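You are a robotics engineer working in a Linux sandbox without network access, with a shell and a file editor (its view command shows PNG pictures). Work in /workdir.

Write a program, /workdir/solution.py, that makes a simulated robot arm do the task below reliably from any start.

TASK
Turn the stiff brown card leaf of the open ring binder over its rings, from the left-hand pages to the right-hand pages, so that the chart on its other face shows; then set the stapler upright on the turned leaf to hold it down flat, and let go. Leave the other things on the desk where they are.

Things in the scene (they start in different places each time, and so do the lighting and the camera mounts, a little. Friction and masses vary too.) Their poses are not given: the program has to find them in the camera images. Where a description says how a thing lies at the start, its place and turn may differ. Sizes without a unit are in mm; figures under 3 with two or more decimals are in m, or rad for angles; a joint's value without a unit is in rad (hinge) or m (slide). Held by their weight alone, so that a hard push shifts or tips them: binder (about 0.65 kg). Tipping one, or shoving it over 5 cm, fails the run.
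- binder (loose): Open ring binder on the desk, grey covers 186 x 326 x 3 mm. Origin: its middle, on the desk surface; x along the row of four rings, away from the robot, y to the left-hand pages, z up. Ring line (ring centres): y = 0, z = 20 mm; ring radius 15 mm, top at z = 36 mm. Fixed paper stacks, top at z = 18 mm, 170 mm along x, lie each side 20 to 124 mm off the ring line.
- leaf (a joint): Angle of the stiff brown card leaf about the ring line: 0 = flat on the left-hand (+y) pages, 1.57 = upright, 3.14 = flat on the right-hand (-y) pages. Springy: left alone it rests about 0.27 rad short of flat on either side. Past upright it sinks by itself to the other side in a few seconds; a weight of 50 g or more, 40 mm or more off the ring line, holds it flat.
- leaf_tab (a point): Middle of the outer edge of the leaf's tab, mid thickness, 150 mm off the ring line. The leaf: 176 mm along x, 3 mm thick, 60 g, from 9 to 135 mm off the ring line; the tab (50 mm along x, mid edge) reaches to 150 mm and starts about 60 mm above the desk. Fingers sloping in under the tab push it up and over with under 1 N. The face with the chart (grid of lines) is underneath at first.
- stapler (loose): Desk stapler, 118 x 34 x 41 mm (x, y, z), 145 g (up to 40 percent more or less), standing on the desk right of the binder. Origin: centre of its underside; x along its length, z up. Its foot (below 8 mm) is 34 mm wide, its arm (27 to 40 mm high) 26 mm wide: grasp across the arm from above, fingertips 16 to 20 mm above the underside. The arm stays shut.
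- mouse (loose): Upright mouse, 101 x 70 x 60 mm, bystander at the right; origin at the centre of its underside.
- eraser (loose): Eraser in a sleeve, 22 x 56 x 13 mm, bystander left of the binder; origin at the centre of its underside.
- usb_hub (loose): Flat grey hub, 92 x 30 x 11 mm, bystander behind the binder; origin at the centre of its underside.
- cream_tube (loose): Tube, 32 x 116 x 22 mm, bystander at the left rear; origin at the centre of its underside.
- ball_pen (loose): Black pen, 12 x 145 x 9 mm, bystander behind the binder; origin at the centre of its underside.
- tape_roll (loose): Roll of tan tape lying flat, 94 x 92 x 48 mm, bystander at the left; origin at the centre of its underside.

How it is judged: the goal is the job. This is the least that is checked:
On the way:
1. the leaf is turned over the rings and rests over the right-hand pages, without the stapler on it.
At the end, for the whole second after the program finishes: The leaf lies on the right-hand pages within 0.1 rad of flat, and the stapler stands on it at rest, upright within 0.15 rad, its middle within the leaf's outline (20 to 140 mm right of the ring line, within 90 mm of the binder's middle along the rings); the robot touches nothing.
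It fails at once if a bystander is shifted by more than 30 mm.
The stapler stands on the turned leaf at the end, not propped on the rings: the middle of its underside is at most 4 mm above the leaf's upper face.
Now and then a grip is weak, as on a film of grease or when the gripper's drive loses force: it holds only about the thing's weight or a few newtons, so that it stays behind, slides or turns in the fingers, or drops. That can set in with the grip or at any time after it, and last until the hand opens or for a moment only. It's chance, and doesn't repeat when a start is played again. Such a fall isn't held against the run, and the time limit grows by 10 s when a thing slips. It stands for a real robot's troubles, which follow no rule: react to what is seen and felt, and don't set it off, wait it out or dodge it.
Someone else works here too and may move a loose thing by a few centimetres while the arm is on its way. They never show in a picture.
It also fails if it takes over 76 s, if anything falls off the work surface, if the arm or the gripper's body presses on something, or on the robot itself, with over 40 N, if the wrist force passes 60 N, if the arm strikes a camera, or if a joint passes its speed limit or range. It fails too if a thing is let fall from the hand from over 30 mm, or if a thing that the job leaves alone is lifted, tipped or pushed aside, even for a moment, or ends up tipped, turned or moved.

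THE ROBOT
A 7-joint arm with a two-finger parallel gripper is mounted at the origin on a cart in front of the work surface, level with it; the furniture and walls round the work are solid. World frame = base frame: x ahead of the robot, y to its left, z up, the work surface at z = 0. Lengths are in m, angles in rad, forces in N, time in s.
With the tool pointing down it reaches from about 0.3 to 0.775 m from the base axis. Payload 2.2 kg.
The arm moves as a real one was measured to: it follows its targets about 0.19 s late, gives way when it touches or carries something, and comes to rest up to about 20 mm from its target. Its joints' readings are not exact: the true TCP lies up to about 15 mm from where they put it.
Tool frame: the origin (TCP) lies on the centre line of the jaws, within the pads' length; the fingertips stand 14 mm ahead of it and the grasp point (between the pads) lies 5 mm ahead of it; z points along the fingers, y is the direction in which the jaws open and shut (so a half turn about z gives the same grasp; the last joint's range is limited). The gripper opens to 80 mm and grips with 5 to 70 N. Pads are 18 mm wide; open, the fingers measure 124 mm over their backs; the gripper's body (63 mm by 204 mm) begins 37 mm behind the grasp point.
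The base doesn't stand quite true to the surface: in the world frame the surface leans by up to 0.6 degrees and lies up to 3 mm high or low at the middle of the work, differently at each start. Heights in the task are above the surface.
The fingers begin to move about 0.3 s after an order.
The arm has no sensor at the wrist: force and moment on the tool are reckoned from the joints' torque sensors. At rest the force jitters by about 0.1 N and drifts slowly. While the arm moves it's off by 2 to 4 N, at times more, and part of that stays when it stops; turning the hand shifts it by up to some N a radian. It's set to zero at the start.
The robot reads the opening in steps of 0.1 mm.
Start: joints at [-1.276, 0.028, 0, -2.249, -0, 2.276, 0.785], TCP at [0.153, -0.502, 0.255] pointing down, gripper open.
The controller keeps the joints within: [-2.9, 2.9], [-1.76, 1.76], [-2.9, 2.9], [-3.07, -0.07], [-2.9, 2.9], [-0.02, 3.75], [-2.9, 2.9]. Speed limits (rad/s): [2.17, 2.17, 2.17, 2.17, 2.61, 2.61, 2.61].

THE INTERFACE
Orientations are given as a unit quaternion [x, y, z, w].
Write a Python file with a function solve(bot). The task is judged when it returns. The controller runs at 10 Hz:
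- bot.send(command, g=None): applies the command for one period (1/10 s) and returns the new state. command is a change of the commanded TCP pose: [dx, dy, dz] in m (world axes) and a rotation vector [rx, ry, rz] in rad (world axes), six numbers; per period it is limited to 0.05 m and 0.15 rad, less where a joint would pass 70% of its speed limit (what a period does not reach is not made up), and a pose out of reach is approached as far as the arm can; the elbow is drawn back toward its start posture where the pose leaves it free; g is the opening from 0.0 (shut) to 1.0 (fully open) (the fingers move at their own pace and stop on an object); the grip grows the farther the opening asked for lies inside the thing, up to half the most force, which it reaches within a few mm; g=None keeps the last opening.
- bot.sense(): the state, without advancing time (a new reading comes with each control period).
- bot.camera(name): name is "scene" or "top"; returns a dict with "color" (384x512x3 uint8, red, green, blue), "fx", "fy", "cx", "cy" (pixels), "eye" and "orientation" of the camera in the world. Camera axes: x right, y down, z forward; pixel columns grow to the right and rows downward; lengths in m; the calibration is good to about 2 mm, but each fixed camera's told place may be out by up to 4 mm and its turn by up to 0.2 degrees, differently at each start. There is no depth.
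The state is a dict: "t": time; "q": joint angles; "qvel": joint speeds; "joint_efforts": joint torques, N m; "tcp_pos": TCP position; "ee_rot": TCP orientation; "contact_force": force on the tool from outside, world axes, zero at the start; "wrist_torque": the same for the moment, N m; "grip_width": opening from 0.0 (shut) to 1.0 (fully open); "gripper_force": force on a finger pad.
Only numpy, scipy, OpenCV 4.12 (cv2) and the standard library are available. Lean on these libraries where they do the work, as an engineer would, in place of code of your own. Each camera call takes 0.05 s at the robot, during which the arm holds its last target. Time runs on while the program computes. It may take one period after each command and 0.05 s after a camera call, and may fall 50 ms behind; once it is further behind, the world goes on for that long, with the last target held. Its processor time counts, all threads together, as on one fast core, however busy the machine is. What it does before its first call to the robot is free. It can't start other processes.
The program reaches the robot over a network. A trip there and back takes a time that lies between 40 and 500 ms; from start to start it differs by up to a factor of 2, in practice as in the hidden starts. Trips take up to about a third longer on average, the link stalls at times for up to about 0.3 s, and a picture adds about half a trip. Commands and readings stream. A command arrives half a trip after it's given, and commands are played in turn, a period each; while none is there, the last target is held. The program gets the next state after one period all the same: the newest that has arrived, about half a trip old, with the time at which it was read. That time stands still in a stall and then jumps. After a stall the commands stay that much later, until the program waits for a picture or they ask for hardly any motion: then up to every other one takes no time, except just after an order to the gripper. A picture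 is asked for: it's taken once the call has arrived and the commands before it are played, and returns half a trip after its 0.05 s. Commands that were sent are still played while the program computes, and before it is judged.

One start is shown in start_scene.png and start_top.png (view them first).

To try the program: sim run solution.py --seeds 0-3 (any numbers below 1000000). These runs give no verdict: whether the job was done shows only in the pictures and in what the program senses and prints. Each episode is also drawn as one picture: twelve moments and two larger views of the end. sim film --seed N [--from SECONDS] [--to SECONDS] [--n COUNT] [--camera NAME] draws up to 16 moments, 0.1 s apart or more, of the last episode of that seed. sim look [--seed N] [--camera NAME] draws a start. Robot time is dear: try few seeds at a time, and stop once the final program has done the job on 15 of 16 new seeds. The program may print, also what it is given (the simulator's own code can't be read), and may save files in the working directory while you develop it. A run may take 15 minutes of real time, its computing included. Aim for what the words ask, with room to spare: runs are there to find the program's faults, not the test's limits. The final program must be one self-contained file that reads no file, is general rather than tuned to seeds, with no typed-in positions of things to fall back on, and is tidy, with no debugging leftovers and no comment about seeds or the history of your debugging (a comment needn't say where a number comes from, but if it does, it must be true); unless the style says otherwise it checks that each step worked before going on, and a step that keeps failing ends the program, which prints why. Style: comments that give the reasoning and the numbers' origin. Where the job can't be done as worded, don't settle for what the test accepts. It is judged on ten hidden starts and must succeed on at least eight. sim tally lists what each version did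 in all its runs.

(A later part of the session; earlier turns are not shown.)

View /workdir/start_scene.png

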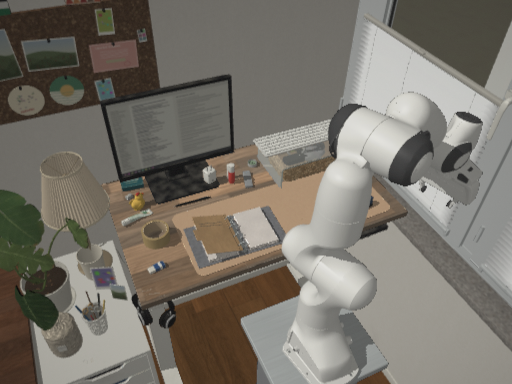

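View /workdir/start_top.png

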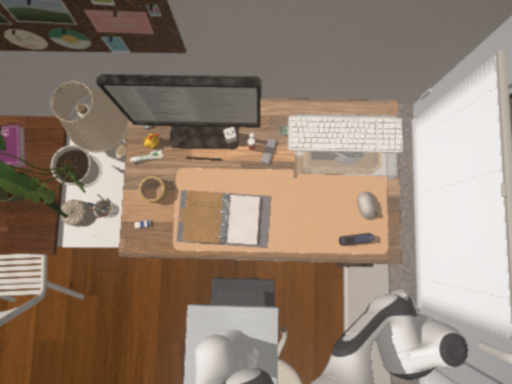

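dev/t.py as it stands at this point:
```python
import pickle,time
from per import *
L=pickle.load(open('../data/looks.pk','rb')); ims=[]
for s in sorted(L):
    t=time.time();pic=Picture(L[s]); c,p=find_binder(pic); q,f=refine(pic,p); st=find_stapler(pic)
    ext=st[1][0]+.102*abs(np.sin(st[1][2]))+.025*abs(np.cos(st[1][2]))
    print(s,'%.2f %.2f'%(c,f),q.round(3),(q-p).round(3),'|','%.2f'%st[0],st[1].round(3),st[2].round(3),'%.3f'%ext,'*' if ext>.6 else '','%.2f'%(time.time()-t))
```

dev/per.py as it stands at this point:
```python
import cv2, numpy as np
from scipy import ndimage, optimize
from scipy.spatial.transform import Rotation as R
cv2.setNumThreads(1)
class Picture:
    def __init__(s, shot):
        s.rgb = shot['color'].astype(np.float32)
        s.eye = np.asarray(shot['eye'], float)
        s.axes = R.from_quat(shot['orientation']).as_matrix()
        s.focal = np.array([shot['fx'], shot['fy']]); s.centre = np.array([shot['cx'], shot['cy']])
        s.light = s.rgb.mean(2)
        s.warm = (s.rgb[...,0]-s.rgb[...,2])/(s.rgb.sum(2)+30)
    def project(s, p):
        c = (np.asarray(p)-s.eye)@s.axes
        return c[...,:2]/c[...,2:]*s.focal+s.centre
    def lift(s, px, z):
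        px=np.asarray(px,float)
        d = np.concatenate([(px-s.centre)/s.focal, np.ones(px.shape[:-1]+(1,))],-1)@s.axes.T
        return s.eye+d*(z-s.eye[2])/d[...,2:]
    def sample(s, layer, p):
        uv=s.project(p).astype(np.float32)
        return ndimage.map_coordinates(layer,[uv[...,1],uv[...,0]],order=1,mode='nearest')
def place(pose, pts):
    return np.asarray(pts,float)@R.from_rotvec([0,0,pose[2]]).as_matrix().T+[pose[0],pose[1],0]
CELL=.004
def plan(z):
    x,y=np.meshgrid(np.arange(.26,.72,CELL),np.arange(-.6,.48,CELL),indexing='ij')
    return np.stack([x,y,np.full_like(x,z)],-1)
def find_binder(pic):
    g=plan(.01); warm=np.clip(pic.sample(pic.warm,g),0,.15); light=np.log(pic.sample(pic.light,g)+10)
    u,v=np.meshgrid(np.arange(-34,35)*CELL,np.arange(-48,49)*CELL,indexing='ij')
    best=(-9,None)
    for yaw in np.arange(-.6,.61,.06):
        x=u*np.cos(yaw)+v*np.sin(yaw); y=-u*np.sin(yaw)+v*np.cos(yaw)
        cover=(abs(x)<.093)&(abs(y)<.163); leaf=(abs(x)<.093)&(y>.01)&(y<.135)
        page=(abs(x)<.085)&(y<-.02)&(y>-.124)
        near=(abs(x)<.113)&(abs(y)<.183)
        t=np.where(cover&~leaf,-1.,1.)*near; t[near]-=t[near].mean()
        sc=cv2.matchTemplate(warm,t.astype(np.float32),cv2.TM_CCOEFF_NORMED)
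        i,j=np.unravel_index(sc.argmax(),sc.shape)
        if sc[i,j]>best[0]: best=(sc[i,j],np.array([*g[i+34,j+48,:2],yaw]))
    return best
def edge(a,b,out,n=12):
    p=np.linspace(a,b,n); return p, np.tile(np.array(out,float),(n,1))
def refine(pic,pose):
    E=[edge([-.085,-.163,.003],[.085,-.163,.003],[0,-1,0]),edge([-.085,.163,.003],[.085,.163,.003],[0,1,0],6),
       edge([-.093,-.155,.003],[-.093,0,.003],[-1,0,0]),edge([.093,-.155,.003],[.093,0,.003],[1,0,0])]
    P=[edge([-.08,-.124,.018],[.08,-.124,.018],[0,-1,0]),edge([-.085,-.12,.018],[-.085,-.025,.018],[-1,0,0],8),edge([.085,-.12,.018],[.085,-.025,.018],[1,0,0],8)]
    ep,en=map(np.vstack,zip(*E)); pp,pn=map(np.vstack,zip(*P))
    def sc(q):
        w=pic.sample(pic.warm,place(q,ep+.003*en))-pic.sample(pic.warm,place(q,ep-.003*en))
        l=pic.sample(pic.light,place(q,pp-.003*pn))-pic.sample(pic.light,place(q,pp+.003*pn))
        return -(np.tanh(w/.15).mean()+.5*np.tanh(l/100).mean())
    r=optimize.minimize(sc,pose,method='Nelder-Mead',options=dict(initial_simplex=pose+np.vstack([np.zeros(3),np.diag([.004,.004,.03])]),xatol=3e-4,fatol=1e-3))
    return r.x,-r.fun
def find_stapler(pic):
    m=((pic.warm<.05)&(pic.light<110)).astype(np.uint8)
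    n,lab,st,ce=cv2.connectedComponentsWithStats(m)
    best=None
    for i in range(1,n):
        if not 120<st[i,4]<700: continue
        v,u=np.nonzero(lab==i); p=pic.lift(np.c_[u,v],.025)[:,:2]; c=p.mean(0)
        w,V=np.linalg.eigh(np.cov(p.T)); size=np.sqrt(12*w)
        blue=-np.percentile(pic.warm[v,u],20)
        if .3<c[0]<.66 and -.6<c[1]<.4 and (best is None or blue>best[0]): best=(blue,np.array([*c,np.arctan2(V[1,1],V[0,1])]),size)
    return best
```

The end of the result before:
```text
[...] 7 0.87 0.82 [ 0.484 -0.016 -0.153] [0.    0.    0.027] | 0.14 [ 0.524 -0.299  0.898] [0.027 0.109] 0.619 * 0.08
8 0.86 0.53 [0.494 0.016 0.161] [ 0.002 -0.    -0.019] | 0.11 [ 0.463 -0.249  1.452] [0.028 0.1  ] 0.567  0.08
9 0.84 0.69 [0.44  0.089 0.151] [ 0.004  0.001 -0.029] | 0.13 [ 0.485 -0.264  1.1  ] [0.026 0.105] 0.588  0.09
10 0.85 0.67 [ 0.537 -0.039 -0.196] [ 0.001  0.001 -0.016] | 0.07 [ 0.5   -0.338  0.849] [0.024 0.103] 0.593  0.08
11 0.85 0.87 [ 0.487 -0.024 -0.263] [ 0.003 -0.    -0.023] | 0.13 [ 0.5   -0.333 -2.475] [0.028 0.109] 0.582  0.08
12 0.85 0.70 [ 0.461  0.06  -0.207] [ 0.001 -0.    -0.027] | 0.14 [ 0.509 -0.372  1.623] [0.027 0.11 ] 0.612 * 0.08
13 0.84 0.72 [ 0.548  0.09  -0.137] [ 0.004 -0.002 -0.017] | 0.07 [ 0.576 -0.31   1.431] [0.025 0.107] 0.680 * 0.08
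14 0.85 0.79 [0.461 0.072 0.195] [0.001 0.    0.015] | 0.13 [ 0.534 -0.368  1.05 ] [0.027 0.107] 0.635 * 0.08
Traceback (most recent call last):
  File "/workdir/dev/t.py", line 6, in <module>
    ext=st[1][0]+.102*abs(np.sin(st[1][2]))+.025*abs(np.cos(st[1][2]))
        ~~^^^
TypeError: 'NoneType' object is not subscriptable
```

```bash
cd /workdir/dev; python3 - <<'E'
import re
s=open('per.py').read()
s=s.replace("m=((pic.warm<.05)&(pic.light<110)).astype(np.uint8)","""ground=cv2.medianBlur(pic.rgb.astype(np.uint8),31).astype(np.float32)
    m=((pic.warm<.08)&(pic.rgb[...,0]<.62*ground[...,0])).astype(np.uint8)""")
open('per.py','w').write(s)
E
python3 t.py
```

```text
0 0.84 0.84 [ 0.466  0.073 -0.275] [ 0.002  0.001 -0.035] | 0.13 [ 0.487 -0.29   2.08 ] [0.028 0.111] 0.589  0.14
1 0.84 0.77 [0.51  0.013 0.249] [-0.002  0.001  0.009] | 0.11 [ 0.548 -0.269  1.817] [0.027 0.111] 0.653 * 0.11
2 0.85 0.82 [ 0.485 -0.069 -0.23 ] [ 0.001 -0.001  0.01 ] | 0.12 [ 0.45  -0.336  2.059] [0.028 0.113] 0.552  0.12
3 0.86 0.77 [0.45  0.031 0.048] [ 0.002 -0.001 -0.012] | 0.14 [ 0.536 -0.206 -2.439] [0.028 0.11 ] 0.621 * 0.12
4 0.81 0.60 [ 0.508  0.126 -0.233] [-0.     0.002  0.007] | 0.13 [ 0.549 -0.323  2.102] [0.028 0.113] 0.650 * 0.16
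5 0.85 0.54 [ 0.473  0.005 -0.123] [ 0.001  0.001 -0.003] | 0.12 [ 0.507 -0.331  1.241] [0.029 0.111] 0.611 * 0.15
6 0.85 0.60 [ 0.468  0.038 -0.076] [-0.    -0.002 -0.016] | 0.07 [ 0.442 -0.211  0.791] [0.028 0.11 ] 0.532  0.15
7 0.87 0.82 [ 0.484 -0.016 -0.153] [0.    0.    0.027] | 0.14 [ 0.524 -0.299  0.888] [0.03  0.111] 0.619 * 0.15
8 0.86 0.53 [0.494 0.016 0.161] [ 0.002 -0.    -0.019] | 0.10 [ 0.463 -0.257  1.459] [0.028 0.11 ] 0.567  0.14
9 0.84 0.69 [0.44  0.089 0.151] [ 0.004  0.001 -0.029] | 0.13 [ 0.488 -0.262  1.081] [0.029 0.11 ] 0.589  0.14
10 0.85 0.67 [ 0.537 -0.039 -0.196] [ 0.001  0.001 -0.016] | 0.06 [ 0.5   -0.339  0.84 ] [0.026 0.111] 0.593  0.14
11 0.85 0.87 [ 0.487 -0.024 -0.263] [ 0.003 -0.    -0.023] | 0.13 [ 0.501 -0.332 -2.489] [0.03  0.111] 0.583  0.14
12 0.85 0.70 [ 0.461  0.06  -0.207] [ 0.001 -0.    -0.027] | 0.14 [ 0.509 -0.37   1.604] [0.028 0.112] 0.612 * 0.15
13 0.84 0.72 [ 0.548  0.09  -0.137] [ 0.004 -0.002 -0.017] | 0.07 [ 0.577 -0.312  1.448] [0.027 0.111] 0.681 * 0.14
14 0.85 0.79 [0.461 0.072 0.195] [0.001 0.    0.015] | 0.13 [ 0.533 -0.37   1.065] [0.029 0.11 ] 0.635 * 0.13
15 0.84 0.46 [ 0.486 -0.019 -0.256] [ 0.002 -0.003 -0.016] | 0.06 [ 0.461 -0.292  1.881] [0.028 0.109] 0.566  0.14
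16 0.87 0.64 [ 0.501  0.003 -0.089] [ 0.005 -0.001 -0.029] | 0.14 [ 0.397 -0.285  1.418] [0.028 0.11 ] 0.502  0.14
17 0.85 0.76 [ 0.448  0.069 -0.075] [ 0.     0.001 -0.015] | 0.02 [ 0.46  -0.277 -2.508] [0.024 0.105] 0.541  0.13
18 0.84 0.75 [ 0.512  0.037 -0.236] [-0.     0.001  0.004] | 0.12 [ 0.427 -0.232  0.906] [0.027 0.109] 0.523  0.13
19 0.84 0.72 [ 0.512  0.075 -0.251] [ 0.    -0.001 -0.011] | 0.12 [ 0.48  -0.385  1.655] [0.027 0.112] 0.584  0.14
20 0.85 0.81 [0.495 0.048 0.013] [-0.001  0.     0.013] | 0.09 [ 0.513 -0.249  2.123] [0.028 0.111] 0.613 * 0.14
21 0.84 0.60 [ 0.48   0.105 -0.234] [0.    0.001 0.006] | 0.06 [ 0.533 -0.201  0.878] [0.026 0.109] 0.627 * 0.15
22 0.85 0.61 [ 0.504 -0.02   0.086] [ 0.004  0.    -0.034] | 0.12 [ 0.471 -0.29   2.869] [0.028 0.11 ] 0.523  0.16
23 0.84 0.81 [ 0.48  -0.02  -0.218] [-0.     0.     0.022] | 0.11 [ 0.418 -0.282  2.775] [0.029 0.11 ] 0.478  0.15
24 0.81 0.49 [ 0.46  -0.041 -0.001] [-0.    -0.001 -0.001] | 0.14 [ 0.556 -0.363  1.984] [0.029 0.112] 0.659 * 0.14
25 0.86 0.71 [ 0.474 -0.089 -0.072] [ 0.002  0.003 -0.012] | 0.05 [ 0.542 -0.396 -2.923] [0.027 0.108] 0.588  0.13
26 0.88 0.77 [ 0.502 -0.02   0.12 ] [0.002 0.    0.   ] | 0.09 [ 0.394 -0.361  1.95 ] [0.026 0.111] 0.498  0.11
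27 0.86 0.79 [ 0.507  0.025 -0.1  ] [-0.001  0.001  0.02 ] | 0.14 [ 0.518 -0.459  2.646] [0.029 0.112] 0.589  0.11
28 0.86 0.78 [ 0.52   0.011 -0.264] [ 0.    -0.001 -0.024] | 0.15 [ 0.495 -0.377  2.878] [0.03  0.111] 0.545  0.12
29 0.85 0.78 [ 0.489  0.002 -0.133] [ 0.001 -0.002 -0.013] | 0.12 [ 0.49  -0.4   -2.904] [0.031 0.109] 0.538  0.12
30 0.86 0.79 [0.469 0.035 0.044] [ 0.001 -0.001 -0.016] | 0.11 [ 0.436 -0.243  2.419] [0.029 0.112] 0.522  0.11
31 0.86 0.68 [ 0.544 -0.04  -0.021] [ 0.004 -0.    -0.021] | 0.13 [ 0.446 -0.402 -3.137] [0.031 0.109] 0.472  0.10
32 0.84 0.62 [ 0.507  0.036 -0.101] [-0.001  0.     0.019] | 0.15 [ 0.41  -0.24   1.398] [0.031 0.111] 0.515  0.12
33 0.86 0.65 [ 0.505 -0.06  -0.141] [ 0.001 -0.    -0.021] | 0.16 [ 0.509 -0.339  0.978] [0.03 0.11] 0.608 * 0.11
34 0.85 0.56 [ 0.5   -0.001  0.084] [-0.    -0.001  0.024] | 0.02 [ 0.486 -0.33  -2.848] [0.025 0.106] 0.539  0.10
35 0.85 0.66 [0.494 0.021 0.25 ] [-0.002  0.001  0.01 ] | 0.02 [ 0.509 -0.392  2.596] [0.024 0.109] 0.583  0.10
36 0.86 0.61 [ 0.495  0.01  -0.061] [-0.001 -0.002 -0.001] | 0.05 [ 0.45  -0.384 -2.634] [0.026 0.111] 0.521  0.10
37 0.87 0.75 [ 0.465 -0.029  0.112] [ 0.001 -0.001 -0.008] | 0.14 [ 0.53  -0.348  2.858] [0.029 0.112] 0.582  0.12
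38 0.86 0.69 [ 0.472 -0.03   0.07 ] [0.    0.002 0.01 ] | 0.08 [ 0.534 -0.283  2.252] [0.028 0.111] 0.629 * 0.11
39 0.86 0.64 [ 0.504  0.013 -0.113] [-0.     0.001  0.007] | 0.13 [ 0.442 -0.238  1.771] [0.028 0.112] 0.547  0.11
40 0.85 0.75 [ 0.458 -0.007 -0.255] [ 0.002  0.001 -0.015] | 0.06 [ 0.435 -0.285 -3.047] [0.027 0.108] 0.470  0.11
41 0.85 0.71 [0.548 0.043 0.183] [-0.    -0.001  0.003] | 0.06 [ 0.416 -0.37   1.834] [0.026 0.111] 0.521  0.11
42 0.86 0.67 [0.517 0.04  0.105] [ 0.001  0.    -0.015] | 0.07 [ 0.504 -0.186 -2.942] [0.028 0.11 ] 0.549  0.11
43 0.86 0.59 [ 0.508 -0.017  0.19 ] [ 0.    -0.001  0.01 ] | 0.11 [ 0.423 -0.318 -2.722] [0.028 0.11 ] 0.487  0.10
44 0.84 0.87 [ 0.487 -0.038  0.26 ] [-0.001  0.002  0.02 ] | 0.12 [ 0.459 -0.279  2.991] [0.028 0.11 ] 0.499  0.10
45 0.86 0.88 [ 0.508 -0.017  0.173] [-0.    -0.001 -0.007] | 0.13 [ 0.434 -0.387  2.761] [0.03  0.111] 0.495  0.11
46 0.86 0.67 [0.456 0.004 0.062] [-0.     0.     0.002] | 0.12 [ 0.438 -0.316  1.223] [0.028 0.11 ] 0.542  0.11
47 0.84 0.84 [ 0.449  0.102 -0.227] [0.001 0.002 0.013] | 0.15 [ 0.506 -0.423  2.721] [0.029 0.112] 0.570  0.12
48 0.84 0.72 [ 0.468 -0.005  0.107] [-0.    -0.001 -0.013] | 0.11 [ 0.534 -0.282  2.228] [0.027 0.109] 0.630 * 0.12
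49 0.87 0.78 [0.521 0.029 0.069] [0.001 0.001 0.009] | 0.08 [ 0.403 -0.251  1.867] [0.028 0.11 ] 0.508  0.10
50 0.84 0.85 [0.529 0.039 0.269] [ 0.001 -0.001  0.029] | 0.12 [ 0.473 -0.301  2.498] [0.029 0.111] 0.554  0.11
51 0.85 0.65 [ 0.498 -0.001 -0.158] [ 0.002 -0.001  0.022] | 0.12 [ 0.46  -0.387  1.197] [0.029 0.113] 0.564  0.11
52 0.83 0.85 [ 0.522  0.009 -0.273] [-0.002  0.001  0.027] | 0.13 [ 0.442 -0.376  2.351] [0.029 0.114] 0.532  0.11
53 0.85 0.84 [0.485 0.03  0.241] [ 0.001 -0.002  0.001] | 0.13 [ 0.516 -0.29  -2.591] [0.029 0.108] 0.591  0.14
54 0.86 0.64 [0.475 0.009 0.042] [ 0.003  0.001 -0.018] | 0.04 [ 0.514 -0.343  2.149] [0.027 0.109] 0.613 * 0.11
55 0.85 0.80 [ 0.463  0.112 -0.157] [-0.001 -0.     0.023] | 0.13 [ 0.486 -0.245 -2.677] [0.029 0.11 ] 0.554  0.11
56 0.88 0.79 [ 0.492 -0.014  0.123] [ 0.    -0.002  0.003] | 0.14 [ 0.408 -0.421  1.252] [0.029 0.112] 0.513  0.10
57 0.85 0.79 [ 0.482  0.043 -0.095] [-0.002 -0.001  0.025] | 0.15 [ 0.455 -0.355 -2.538] [0.03 0.11] 0.534  0.11
58 0.85 0.77 [ 0.485  0.002 -0.161] [0.001 0.002 0.019] | 0.03 [ 0.474 -0.292  1.955] [0.027 0.109] 0.578  0.10
59 0.86 0.68 [ 0.467 -0.009 -0.067] [-0.001 -0.001 -0.007] | 0.13 [ 0.489 -0.279  2.281] [0.028 0.11 ] 0.583  0.12
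60 0.84 0.82 [ 0.491 -0.005  0.275] [-0.001 -0.001  0.035] | 0.10 [ 0.453 -0.334 -2.989] [0.029 0.11 ] 0.494  0.10
61 0.86 0.73 [ 0.507 -0.006  0.016] [-0.001  0.002  0.016] | 0.16 [ 0.454 -0.374  2.75 ] [0.03  0.109] 0.516  0.11
62 0.86 0.69 [ 0.5    0.035 -0.12 ] [ 0.    -0.001  0.   ] | 0.14 [ 0.44  -0.203  2.308] [0.029 0.111] 0.532  0.10
63 0.86 0.73 [ 0.513  0.001 -0.001] [ 0.001  0.001 -0.001] | 0.05 [ 0.502 -0.282  2.113] [0.026 0.11 ] 0.602 * 0.11
```

```bash
cd /workdir; cat > dev/exp1_body.py <<'E'
import pickle
def hand(yaw,tilt=0.):
    return R.from_euler('z',yaw)*R.from_euler('y',tilt)*R.from_euler('x',np.pi)
class Arm:
    def __init__(s,bot):
        s.bot=bot; s.st=bot.sense(); s.p=np.array(s.st['tcp_pos']); s.r=R.from_quat(s.st['ee_rot']); s.log=[]; s.pics=[]
    def step(s,p,r,g=None):
        s.st=s.bot.send(np.r_[p-s.p,(r*s.r.inv()).as_rotvec()],g); s.p,s.r=np.array(p),r
        s.log.append((s.p,r.as_quat(),s.st))
    def move(s,p,r,v=.3,w=1.1,g=None):
        p=np.array(p);p0,r0=s.p,s.r; rv=(r*r0.inv()).as_rotvec()
        n=int(np.ceil(15*max(np.linalg.norm(p-p0)/v,np.linalg.norm(rv)/w)))+2
        for u in np.arange(1,n+1)/n:
            u=u*u*(3-2*u); s.step(p0+u*(p-p0),R.from_rotvec(u*rv)*r0,g)
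    def wait(s,n,g=None):
        for _ in range(n): s.step(s.p,s.r,g)
    def rep(s,tag):
        print(tag,'t%.2f'%s.st['t'],'err',((s.st['tcp_pos']-s.p)*1e3).round(1),(R.from_quat(s.st['ee_rot'])*s.r.inv()).as_rotvec().round(3),'F',s.st['contact_force'].round(1),'q',s.st['q'].round(2))
    def snap(s,tag):
        a=s.bot.camera('top');b=s.bot.camera('scene'); s.st=s.bot.sense(); s.pics.append((tag,a,b,s.st)); s.rep(tag)
    def touch(s,zmin):
        s.wait(6);f0=s.st['contact_force'][2]
        while s.p[2]>zmin and s.st['contact_force'][2]-f0<6: s.step(s.p-[0,0,.002],s.r)
        s.wait(6); s.rep('touch'); print(s.st['tcp_pos'])
def solve(bot):
    a=Arm(bot); pic=Picture(bot.camera('top')); b=refine(pic,find_binder(pic)[1])[0]; st=find_stapler(pic)[1]; print(b,st)
    try:
        a.move([.42,-.25,.22],hand(0)); 
        a.move(place(b,[0,.175,.10]),hand(b[2]+np.pi/2,.55)); a.wait(8); a.snap('tab open'); a.wait(14,0.); a.snap('tab shut')
        a.move([.45,-.1,.2],hand(.8))
        yaw=(st[2]+np.pi/2)%np.pi-np.pi/2
        a.move([st[0]-.03,st[1],.13],hand(yaw)); a.wait(8); a.snap('st shut'); a.wait(14,1.); a.snap('st open')
        a.move([.43,-.28,.09],hand(0,0)); a.wait(8); a.snap('st2 open'); a.wait(14,0.); a.snap('st2 shut')
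        a.move([.43,-.28,.04],hand(0,0)); a.touch(-.02)
        a.move([.43,-.28,.15],hand(0,0)); a.move([.635,-.3,.15],hand(np.pi/2)); a.touch(.06)
        a.move([.635,-.3,.16],hand(np.pi/2))
    finally:
        pickle.dump((a.log,a.pics,b,st),open('/workdir/data/e1.pkl','wb'))
E
cat dev/per.py dev/exp1_body.py > dev/exp1.py; sim run dev/exp1.py --seeds 1
```

```text
seed 1: ran (33.4 s)
  peaks (forces smoothed over 0.04 s; joint_speed as a share of its limit): {'wrist_N': 13.63, 'joint_speed': 0.36}
  printed:
    [0.50939534 0.01479015 0.24984345] [ 0.54754591 -0.26653147  1.81786598]
    tab open t6.32 err [-3.7 -2.5 -2.6] [-0.005 -0.01  -0.012] F [-5.   6.3 -1.3] q [ 0.34  0.37  0.17 -2.26 -0.83  2.27  0.14]
    tab shut t8.18 err [-2.3 -2.2 -3.6] [-0.009 -0.008 -0.013] F [-3.1  6.  -0.3] q [ 0.49  0.37  0.01 -2.25 -0.77  2.3   0.1 ]
    st shut t14.36 err [-4.7  2.6 -1.8] [0.004 0.    0.013] F [ 0.4  1.7 -0.4] q [-0.28  0.39 -0.19 -2.12  0.13  2.5   1.53]
    st open t16.20 err [-4.2  2.3 -3. ] [0.005 0.003 0.013] F [-0.6  0.9 -0.5] q [-0.35  0.39 -0.12 -2.12  0.08  2.5   1.56]
    st2 open t19.58 err [ 4.2 -1.2 -6.8] [ 0.01   0.012 -0.021] F [ 2.3  2.4 -0.2] q [-0.66  0.37  0.08 -2.32 -0.05  2.67  0.27]
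    st2 shut t21.43 err [ 3.3 -2.5 -6.9] [ 0.005  0.015 -0.014] F [ 2.3  2.1 -0.4] q [-0.64  0.37  0.06 -2.32 -0.05  2.67  0.26]
    touch t24.62 err [-5.   3.3  9.4] [ 0.005  0.01  -0.015] F [-2.8  6.7  8.7] q [-0.61  0.51  0.02 -2.32 -0.04  2.83  0.26]
    [ 0.42497058 -0.27671931  0.01935962]
    touch t31.43 err [-7.6  2.8 11.8] [ 0.005  0.019 -0.016] F [-7.   9.2 10.5] q [-0.49  0.71  0.05 -1.59 -0.05  2.28 -1.18]
    [ 0.62735921 -0.29721708  0.11781504]
seed 1 drawn, picture: /workdir/pics/film_13_1.png
1 run
```

```bash
cd /workdir/dev; cat > t.py <<'E'
import pickle
from per import *
log,pics,b,st=pickle.load(open('../data/e1.pkl','rb'))
rows=[]
for k in (1,2):
  row=[]
  for e in pics:
    pic=Picture(e[k]); s=e[3]; r=R.from_quat(s['ee_rot']); c=pic.project(s['tcp_pos']).round().astype(int)
    im=cv2.resize(e[k]['color'][c[1]-35:c[1]+35,c[0]-32:c[0]+32,::-1],None,fx=5,fy=5,interpolation=cv2.INTER_CUBIC)
    for sg in(-1,1):
        u=(pic.project(s['tcp_pos']+r.apply([0,sg*s['grip_width']*.04,.014]))-c+[32,35])*5+2
        cv2.circle(im,tuple(u.round().astype(int)),2,(0,0,255),-1)
    row.append(im)
  rows.append(np.hstack(row))
rows.append(cv2.resize(np.vstack([np.hstack([pics[i][k]['color'][...,::-1] for i in (0,2,4)]) for k in(1,2)]),(1920,960)))
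cv2.imwrite('../pics/v.png',np.vstack(rows))
for i,(p,q,s) in enumerate(log):
    if 35<i<70 or 195<i<240: print(i,'%.2f'%s['t'],(p*1e3).round(1),(s['tcp_pos']*1e3).round(1),s['contact_force'].round(1),'%.3f'%s['grip_width'])
E
python3 t.py
```

View /workdir/pics/v.png

```text
36 3.85 [448.   13.4 147.2] [439.4 -63.1 171.2] [ 0.9  5.2 -0.1] 1.001
37 3.94 [450.4  35.9 141. ] [440.6 -41.9 164.9] [0.6 5.6 0. ] 1.001
38 4.05 [452.7  57.7 135. ] [440.8 -16.5 156.9] [-0.5  6.  -1.1] 1.001
39 4.16 [454.9  78.6 129.2] [441.6   8.9 149.3] [-1.   6.4 -1.1] 1.001
40 4.25 [457.   98.2 123.8] [442.8  29.4 143.6] [-2.   6.3 -0.8] 1.001
41 4.36 [458.9 116.5 118.8] [444.8  52.7 137.5] [-1.7  6.7 -2.8] 1.001
42 4.45 [460.7 133.1 114.2] [446.7  71.9 132.5] [-1.5  5.  -1.7] 1.001
43 4.56 [462.2 147.8 110.1] [448.7  93.9 126.6] [-1.6  6.9 -1.6] 1.001
44 4.66 [463.6 160.3 106.6] [450.1 113.5 121.2] [-2.7  6.5 -1.8] 1.001
45 4.76 [464.7 170.5 103.8] [451.2 131.6 116.3] [-2.6  6.6 -0.3] 1.001
46 4.86 [465.5 178.  101.7] [452.5 147.1 111.9] [-1.8  5.4 -1.3] 1.001
47 4.92 [466.  182.7 100.4] [453.5 155.9 109.2] [-3.3  5.8 -2.2] 1.001
48 5.06 [466.1 184.4 100. ] [455.5 170.1 104.5] [-3.4  6.6 -1.9] 1.001
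49 5.16 [466.1 184.4 100. ] [456.7 177.8 101.6] [-3.   7.  -0.1] 1.001
50 5.25 [466.1 184.4 100. ] [457.7 182.7  99.6] [-3.1  7.5 -1.2] 1.001
51 5.34 [466.1 184.4 100. ] [458.7 184.9  98.4] [-3.2  6.8 -1.1] 1.001
52 5.43 [466.1 184.4 100. ] [459.7 185.   98. ] [-3.6  5.6 -0.7] 1.001
53 5.56 [466.1 184.4 100. ] [461.  183.7  97.9] [-3.2  6.1 -1.1] 1.001
54 5.66 [466.1 184.4 100. ] [461.8 182.7  97.9] [-4.3  6.2 -1.2] 1.001
55 5.75 [466.1 184.4 100. ] [462.3 182.1  97.8] [-3.8  5.9 -0.7] 1.001
56 5.85 [466.1 184.4 100. ] [462.5 181.8  97.6] [-4.   5.5 -1.1] 1.001
57 6.40 [466.1 184.4 100. ] [462.5 181.8  97.4] [-5.2  6.2 -1.2] 1.001
58 6.50 [466.1 184.4 100. ] [462.6 181.6  97.4] [-4.6  6.1 -1.3] 1.001
59 6.62 [466.1 184.4 100. ] [462.7 181.2  97.4] [-4.2  6.5 -1.4] 1.001
60 6.72 [466.1 184.4 100. ] [462.8 181.   97.2] [-4.1  6.6 -1.2] 1.001
61 6.82 [466.1 184.4 100. ] [462.8 181.1  97. ] [-3.8  6.8 -1.2] 0.932
62 6.90 [466.1 184.4 100. ] [462.8 181.3  96.8] [-3.7  6.8 -1.4] 0.835
63 7.01 [466.1 184.4 100. ] [462.8 181.5  96.6] [-3.2  6.7 -0.9] 0.702
64 7.12 [466.1 184.4 100. ] [462.9 181.6  96.5] [-3.4  6.5 -1.1] 0.568
65 7.20 [466.1 184.4 100. ] [463.  181.6  96.4] [-3.4  6.3 -1.2] 0.464
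66 7.31 [466.1 184.4 100. ] [463.1 181.7  96.3] [-3.6  6.4 -1. ] 0.330
67 7.40 [466.1 184.4 100. ] [463.2 181.7  96.3] [-3.5  6.2 -1. ] 0.216
68 7.51 [466.1 184.4 100. ] [463.3 181.7  96.2] [-4.   6.2 -0.9] 0.080
69 7.62 [466.1 184.4 100. ] [463.4 181.8  96.2] [-4.   6.4 -1. ] 0.009
196 22.63 [ 430. -280.   38.] [ 425.9 -277.5   39.2] [0.9 4.4 0.9] 0.006
197 22.73 [ 430. -280.   36.] [ 426.  -277.6   39.3] [1.1 4.5 0.8] 0.006
198 22.83 [ 430. -280.   34.] [ 426.  -277.6   39.2] [1.1 4.4 0.8] 0.006
199 22.93 [ 430. -280.   32.] [ 426.  -277.6   39.2] [1.2 4.7 1. ] 0.006
200 23.02 [ 430. -280.   30.] [ 425.9 -277.5   38.6] [0.6 5.  1.3] 0.006
201 23.12 [ 430. -280.   28.] [ 425.6 -277.3   37.1] [0.9 4.5 1.3] 0.006
202 23.23 [ 430. -280.   26.] [ 425.2 -277.    34.9] [1.9 4.5 0.7] 0.006
203 23.33 [ 430. -280.   24.] [ 424.9 -276.8   32.8] [1.4 4.  0.9] 0.006
204 23.43 [ 430. -280.   22.] [ 424.7 -276.7   30.6] [2.3 4.2 0.3] 0.006
205 23.53 [ 430. -280.   20.] [ 424.7 -276.7   28.7] [2.  4.7 0.3] 0.006
206 23.63 [ 430. -280.   18.] [ 424.8 -276.7   26.8] [1.8 4.5 0.6] 0.006
207 23.73 [ 430. -280.   16.] [ 424.8 -276.7   24.9] [1.8 4.2 0.1] 0.006
208 23.83 [ 430. -280.   14.] [ 424.9 -276.7   22.9] [2.7 3.3 0.5] 0.006
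209 23.93 [ 430. -280.   12.] [ 424.9 -276.7   21. ] [ 2.4  4.  -0.3] 0.006
210 24.02 [ 430. -280.   10.] [ 424.9 -276.7   19.3] [-3.   7.6 12.7] 0.006
211 24.13 [ 430. -280.   10.] [ 425.  -276.7   19.4] [-2.8  6.7  8.1] 0.006
212 24.22 [ 430. -280.   10.] [ 425.  -276.7   19.4] [-2.8  6.8  8.3] 0.006
213 24.32 [ 430. -280.   10.] [ 425.  -276.7   19.4] [-2.8  6.7  8.5] 0.006
214 24.43 [ 430. -280.   10.] [ 425.  -276.7   19.4] [-2.9  6.7  8.5] 0.006
215 24.53 [ 430. -280.   10.] [ 425.  -276.7   19.4] [-2.9  6.8  8.7] 0.006
216 24.62 [ 430. -280.   10.] [ 425.  -276.7   19.4] [-2.8  6.7  8.7] 0.006
217 24.73 [ 430.  -280.    13.9] [ 425.  -276.7   19.4] [-2.8  6.8  8.8] 0.006
218 24.83 [ 430.  -280.    24.6] [ 425.  -276.7   19.4] [-2.9  6.8  9. ] 0.006
219 24.93 [ 430.  -280.    40.2] [ 425.  -276.7   19.4] [-2.9  6.8  9. ] 0.006
220 25.03 [ 430.  -280.    59.3] [ 425.1 -276.8   19.5] [-1.7  6.1  3.5] 0.006
221 25.12 [ 430. -280.   80.] [ 426.  -277.5   20.5] [ 1.6  4.7 -0.5] 0.006
222 25.23 [ 430.  -280.   100.7] [ 429.  -279.6   26.5] [ 1.1  5.1 -1.1] 0.006
223 25.33 [ 430.  -280.   119.8] [ 432.2 -282.1   40.7] [ 1.2  4.2 -2.2] 0.006
224 25.43 [ 430.  -280.   135.4] [ 435.2 -284.7   60.5] [ 2.   4.2 -0.3] 0.006
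225 25.52 [ 430.  -280.   146.1] [ 437.6 -286.8   81.5] [ 2.1  3.  -0.5] 0.006
226 25.62 [ 430. -280.  150.] [ 439.2 -288.   104.1] [ 1.6  3.1 -0.3] 0.006
227 25.73 [ 431.  -280.1  150. ] [ 439.3 -288.1  124.9] [2.1 2.9 1.3] 0.006
228 25.82 [ 434.  -280.4  150. ] [ 438.6 -287.5  137.5] [0.8 5.2 0.7] 0.006
229 25.92 [ 438.8 -280.9  150. ] [ 437.6 -286.6  144.7] [1.  4.6 0.1] 0.006
230 26.02 [ 445.2 -281.5  150. ] [ 436.9 -285.8  146.9] [ 2.2  3.  -0.2] 0.006
231 26.12 [ 453.  -282.2  150. ] [ 437.1 -285.1  146.8] [ 1.3  2.6 -1.3] 0.006
232 26.23 [ 462.  -283.1  150. ] [ 437.9 -284.   146.9] [ 1.5  4.8 -1.1] 0.006
233 26.33 [ 472.1 -284.1  150. ] [ 440.3 -282.9  147.8] [ 1.8  4.4 -0.7] 0.006
234 26.43 [ 483.1 -285.2  150. ] [ 445.6 -282.3  149.6] [ 0.4  2.9 -0.2] 0.006
235 26.52 [ 494.9 -286.3  150. ] [ 452.8 -282.1  151. ] [1.4 3.8 0.1] 0.006
236 26.61 [ 507.1 -287.5  150. ] [ 460.7 -282.1  151.7] [1.  5.1 0.6] 0.006
237 26.72 [ 519.7 -288.8  150. ] [ 472.3 -282.1  152. ] [ 0.2  5.  -0.1] 0.006
238 26.80 [ 532.5 -290.   150. ] [ 481.9 -282.2  151.9] [0.6 4.3 0.5] 0.006
239 26.80 [ 545.3 -291.2  150. ] [ 481.9 -282.2  151.9] [0.6 4.3 0.5] 0.006
```

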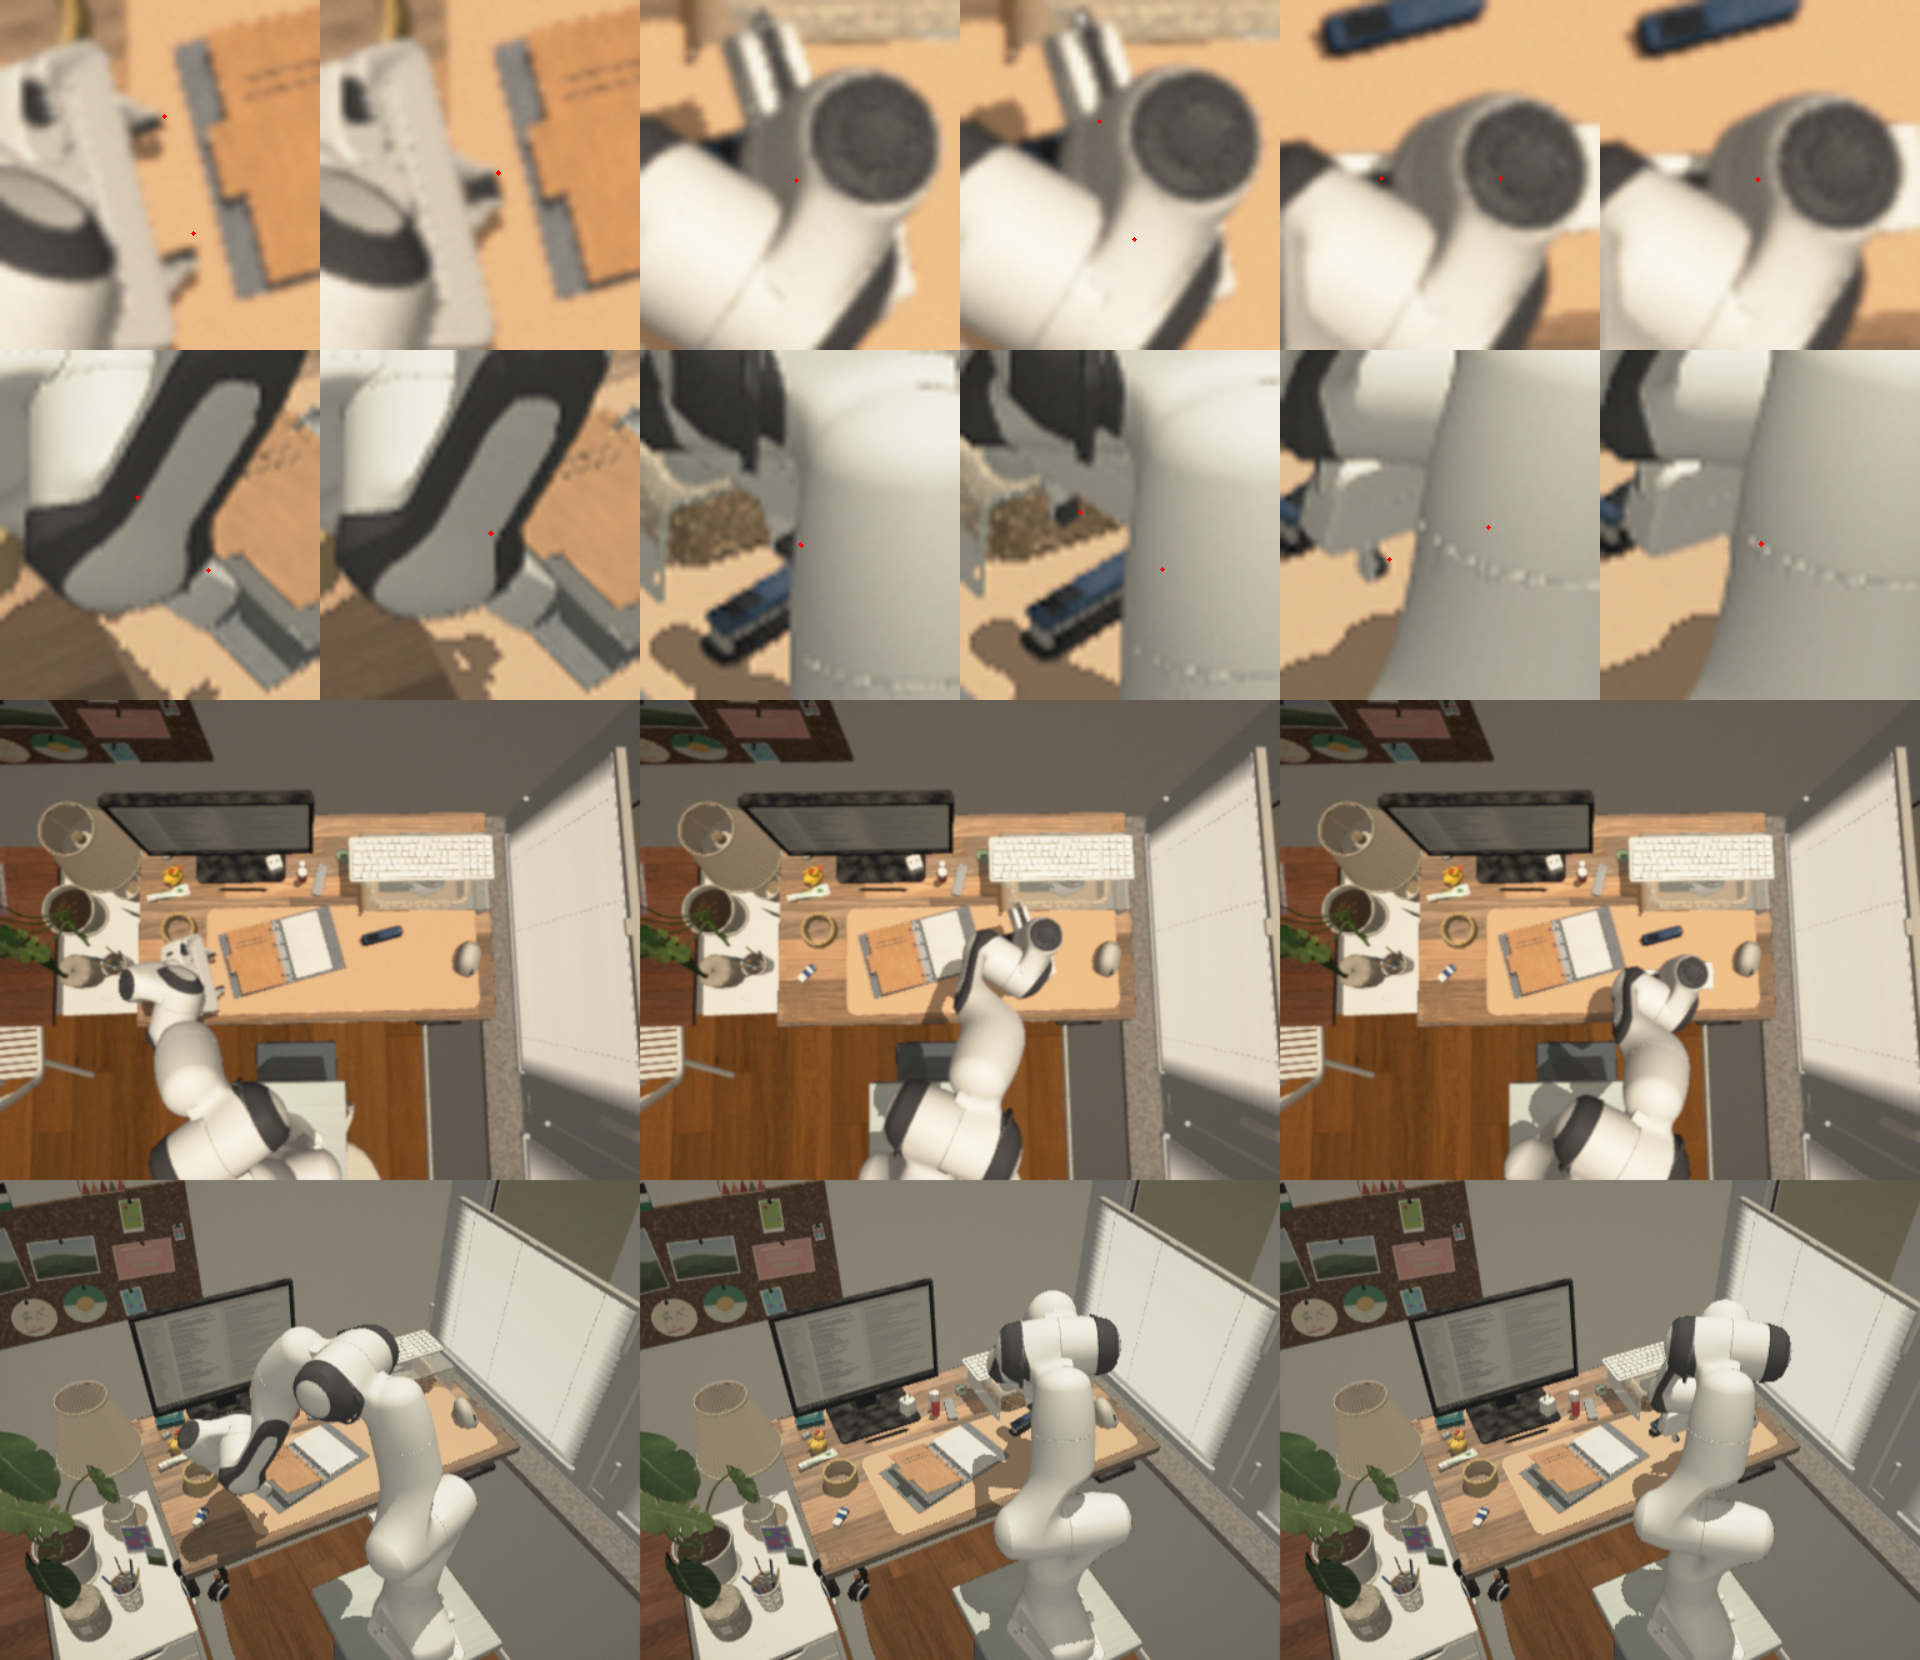

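```bash
cd /workdir; python3 - <<'E'
s=open('dev/exp1_body.py').read()
s=s[:s.index('def solve')]+'''
def solve(bot):
    a=Arm(bot); pic=Picture(bot.camera('top')); b=refine(pic,find_binder(pic)[1])[0]; st=find_stapler(pic)[1]; print(b,st)
    try:
        H=hand(b[2]+np.pi/2,.6); tip=H.apply([0,0,.014])
        a.move([.42,-.25,.22],hand(0),g=0.); 
        a.move(place(b,[0,-.08,.07])-tip,H); a.touch(0.); dz=a.st['tcp_pos'][2]+tip[2]-.009*np.sin(.6)-.018; print('dz',dz); up=np.array([0,0,dz])-tip
        a.move(place(b,[0,-.07,.11])+up,H)
        a.move(place(b,[0,.10,.09])+up,H); a.wait(6); a.snap('leaf shut')
        ax=H.apply([0,0,1]); e=place(b,[0,.156,.040])+up
        a.move(e-.06*ax,H); a.wait(6); a.snap('tab'); a.move(e,H,v=.1); a.wait(6);a.snap('in')
        a.move(place(b,[0,.128,.042])+up,H,v=.1); a.wait(4); a.snap('under')
        for an in np.linspace(.2,1.95,32): a.step(place(b,[0,.128*np.cos(an),.02+.128*np.sin(an)])+up,H)
        a.wait(4); a.snap('over')
        a.move(place(b,[0,-.06,.2]),H); a.snap('after')
        H2=hand(np.pi/2,-.55)
        a.move([.42,-.33,.12],H2);a.wait(6); a.snap('right shut'); a.wait(12,1.); a.snap('right open'); a.wait(1,0.)
        a.move([.47,-.33,.1],hand(np.pi/2)); a.move([.47,-.33,.075],hand(np.pi/2)); a.wait(8); a.snap('pre'); f0=a.st['contact_force'][0]
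        while a.p[0]<.56 and a.st['contact_force'][0]-f0>-7: a.step(a.p+[.002,0,0],a.r)
        a.wait(5); a.snap('riser'); print(a.st['tcp_pos'])
        a.move([.47,-.33,.12],hand(np.pi/2))
    finally:
        pickle.dump((a.log,a.pics,b,st),open('/workdir/data/e2_%d.pkl'%(b[1]*1000),'wb'))
'''
open('dev/exp2.py','w').write(open('dev/per.py').read()+s)
E
sim run dev/exp2.py --seeds 6; ls data
```

```text
seed 6: ran (40.44 s)
  peaks (forces smoothed over 0.04 s; joint_speed as a share of its limit): {'wrist_N': 13.77, 'joint_speed': 0.71}
  printed:
    [ 0.46995095  0.03622418 -0.06941219] [ 0.44568487 -0.21382406  0.79734394]
    touch t9.03 err [-3.9 -2.  19.5] [-0.012  0.008  0.016] F [-8.2 -2.3 15. ] q [ 0.23  0.45 -0.18 -2.36 -0.95  2.47  0.19]
    [ 0.46101348 -0.03766061  0.03907827]
    dz 0.004441791064684657
    leaf shut t12.43 err [-1.8 -1.9 -1.6] [ 0.018 -0.003  0.02 ] F [-3.9 -4.9  1.7] q [ 0.52  0.38 -0.09 -2.19 -0.6   2.19  0.15]
    tab t14.47 err [-1.4 -2.3 -1.9] [ 0.017 -0.004  0.018] F [-3.4 -4.9  1.1] q [ 0.66  0.5  -0.09 -2.   -0.49  2.08  0.17]
    in t17.05 err [ 1.7 -0.4  1.3] [-0.006  0.006  0.004] F [-3.1 -5.1  1.6] q [ 0.69  0.58 -0.17 -2.03 -0.48  2.17  0.17]
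    under t18.89 err [ 3.   2.  -7.2] [-0.008  0.001 -0.021] F [-3.9 -3.7  2.1] q [ 0.7   0.57 -0.22 -2.07 -0.48  2.22  0.17]
    over t23.28 err [ 2.3  1.9 -5.6] [-0.009  0.004 -0.029] F [-3.8 -3.8  0.8] q [ 0.46  0.2  -0.3  -2.37 -0.7   2.24  0.01]
    after t24.48 err [ 4.9  3.6 -6.4] [ 0.017 -0.012 -0.019] F [-3.3 -5.8  1.3] q [ 0.41  0.07 -0.29 -2.39 -0.7   2.2  -0.07]
    right shut t27.62 err [ 1.2 18.7  0.3] [-0.06   0.006 -0.013] F [-3.2 -3.9  0.5] q [-0.55  0.43 -0.2  -2.04  0.5   2.06 -1.85]
    right open t29.49 err [ 0.  19.1 -0.4] [-0.043 -0.001  0.01 ] F [-3.5 -4.8 -1.3] q [-0.68  0.43 -0.07 -2.04  0.45  2.06 -1.84]
    pre t32.49 err [ 0.4 17.7  2.6] [-0.041  0.02   0.007] F [-5.2 -4.2  0. ] q [-0.47  0.47 -0.11 -2.16  0.01  2.64 -1.36]
    riser t38.13 err [-2.6 16.1  2.6] [-0.05  -0.007  0.007] F [-4.1 -5.1 -0.2] q [-0.46  0.63 -0.05 -1.88 -0.02  2.54 -1.27]
    [ 0.55742231 -0.31392722  0.07762596]
seed 6 drawn, picture: /workdir/pics/film_14_6.png
1 run
e1.pkl
e2_36.pkl
looks.pk
p_1799216343476.pkl
p_1799216343504.pkl
p_1799216343681.pkl
p_1799216343725.pkl
p_1799216536749.pkl
p_1799216536962.pkl
p_1799216537755.pkl
p_1799216538242.pkl
p_1799216551590.pkl
p_1799216551604.pkl
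p_1799216552182.pkl
p_1799216552741.pkl
```

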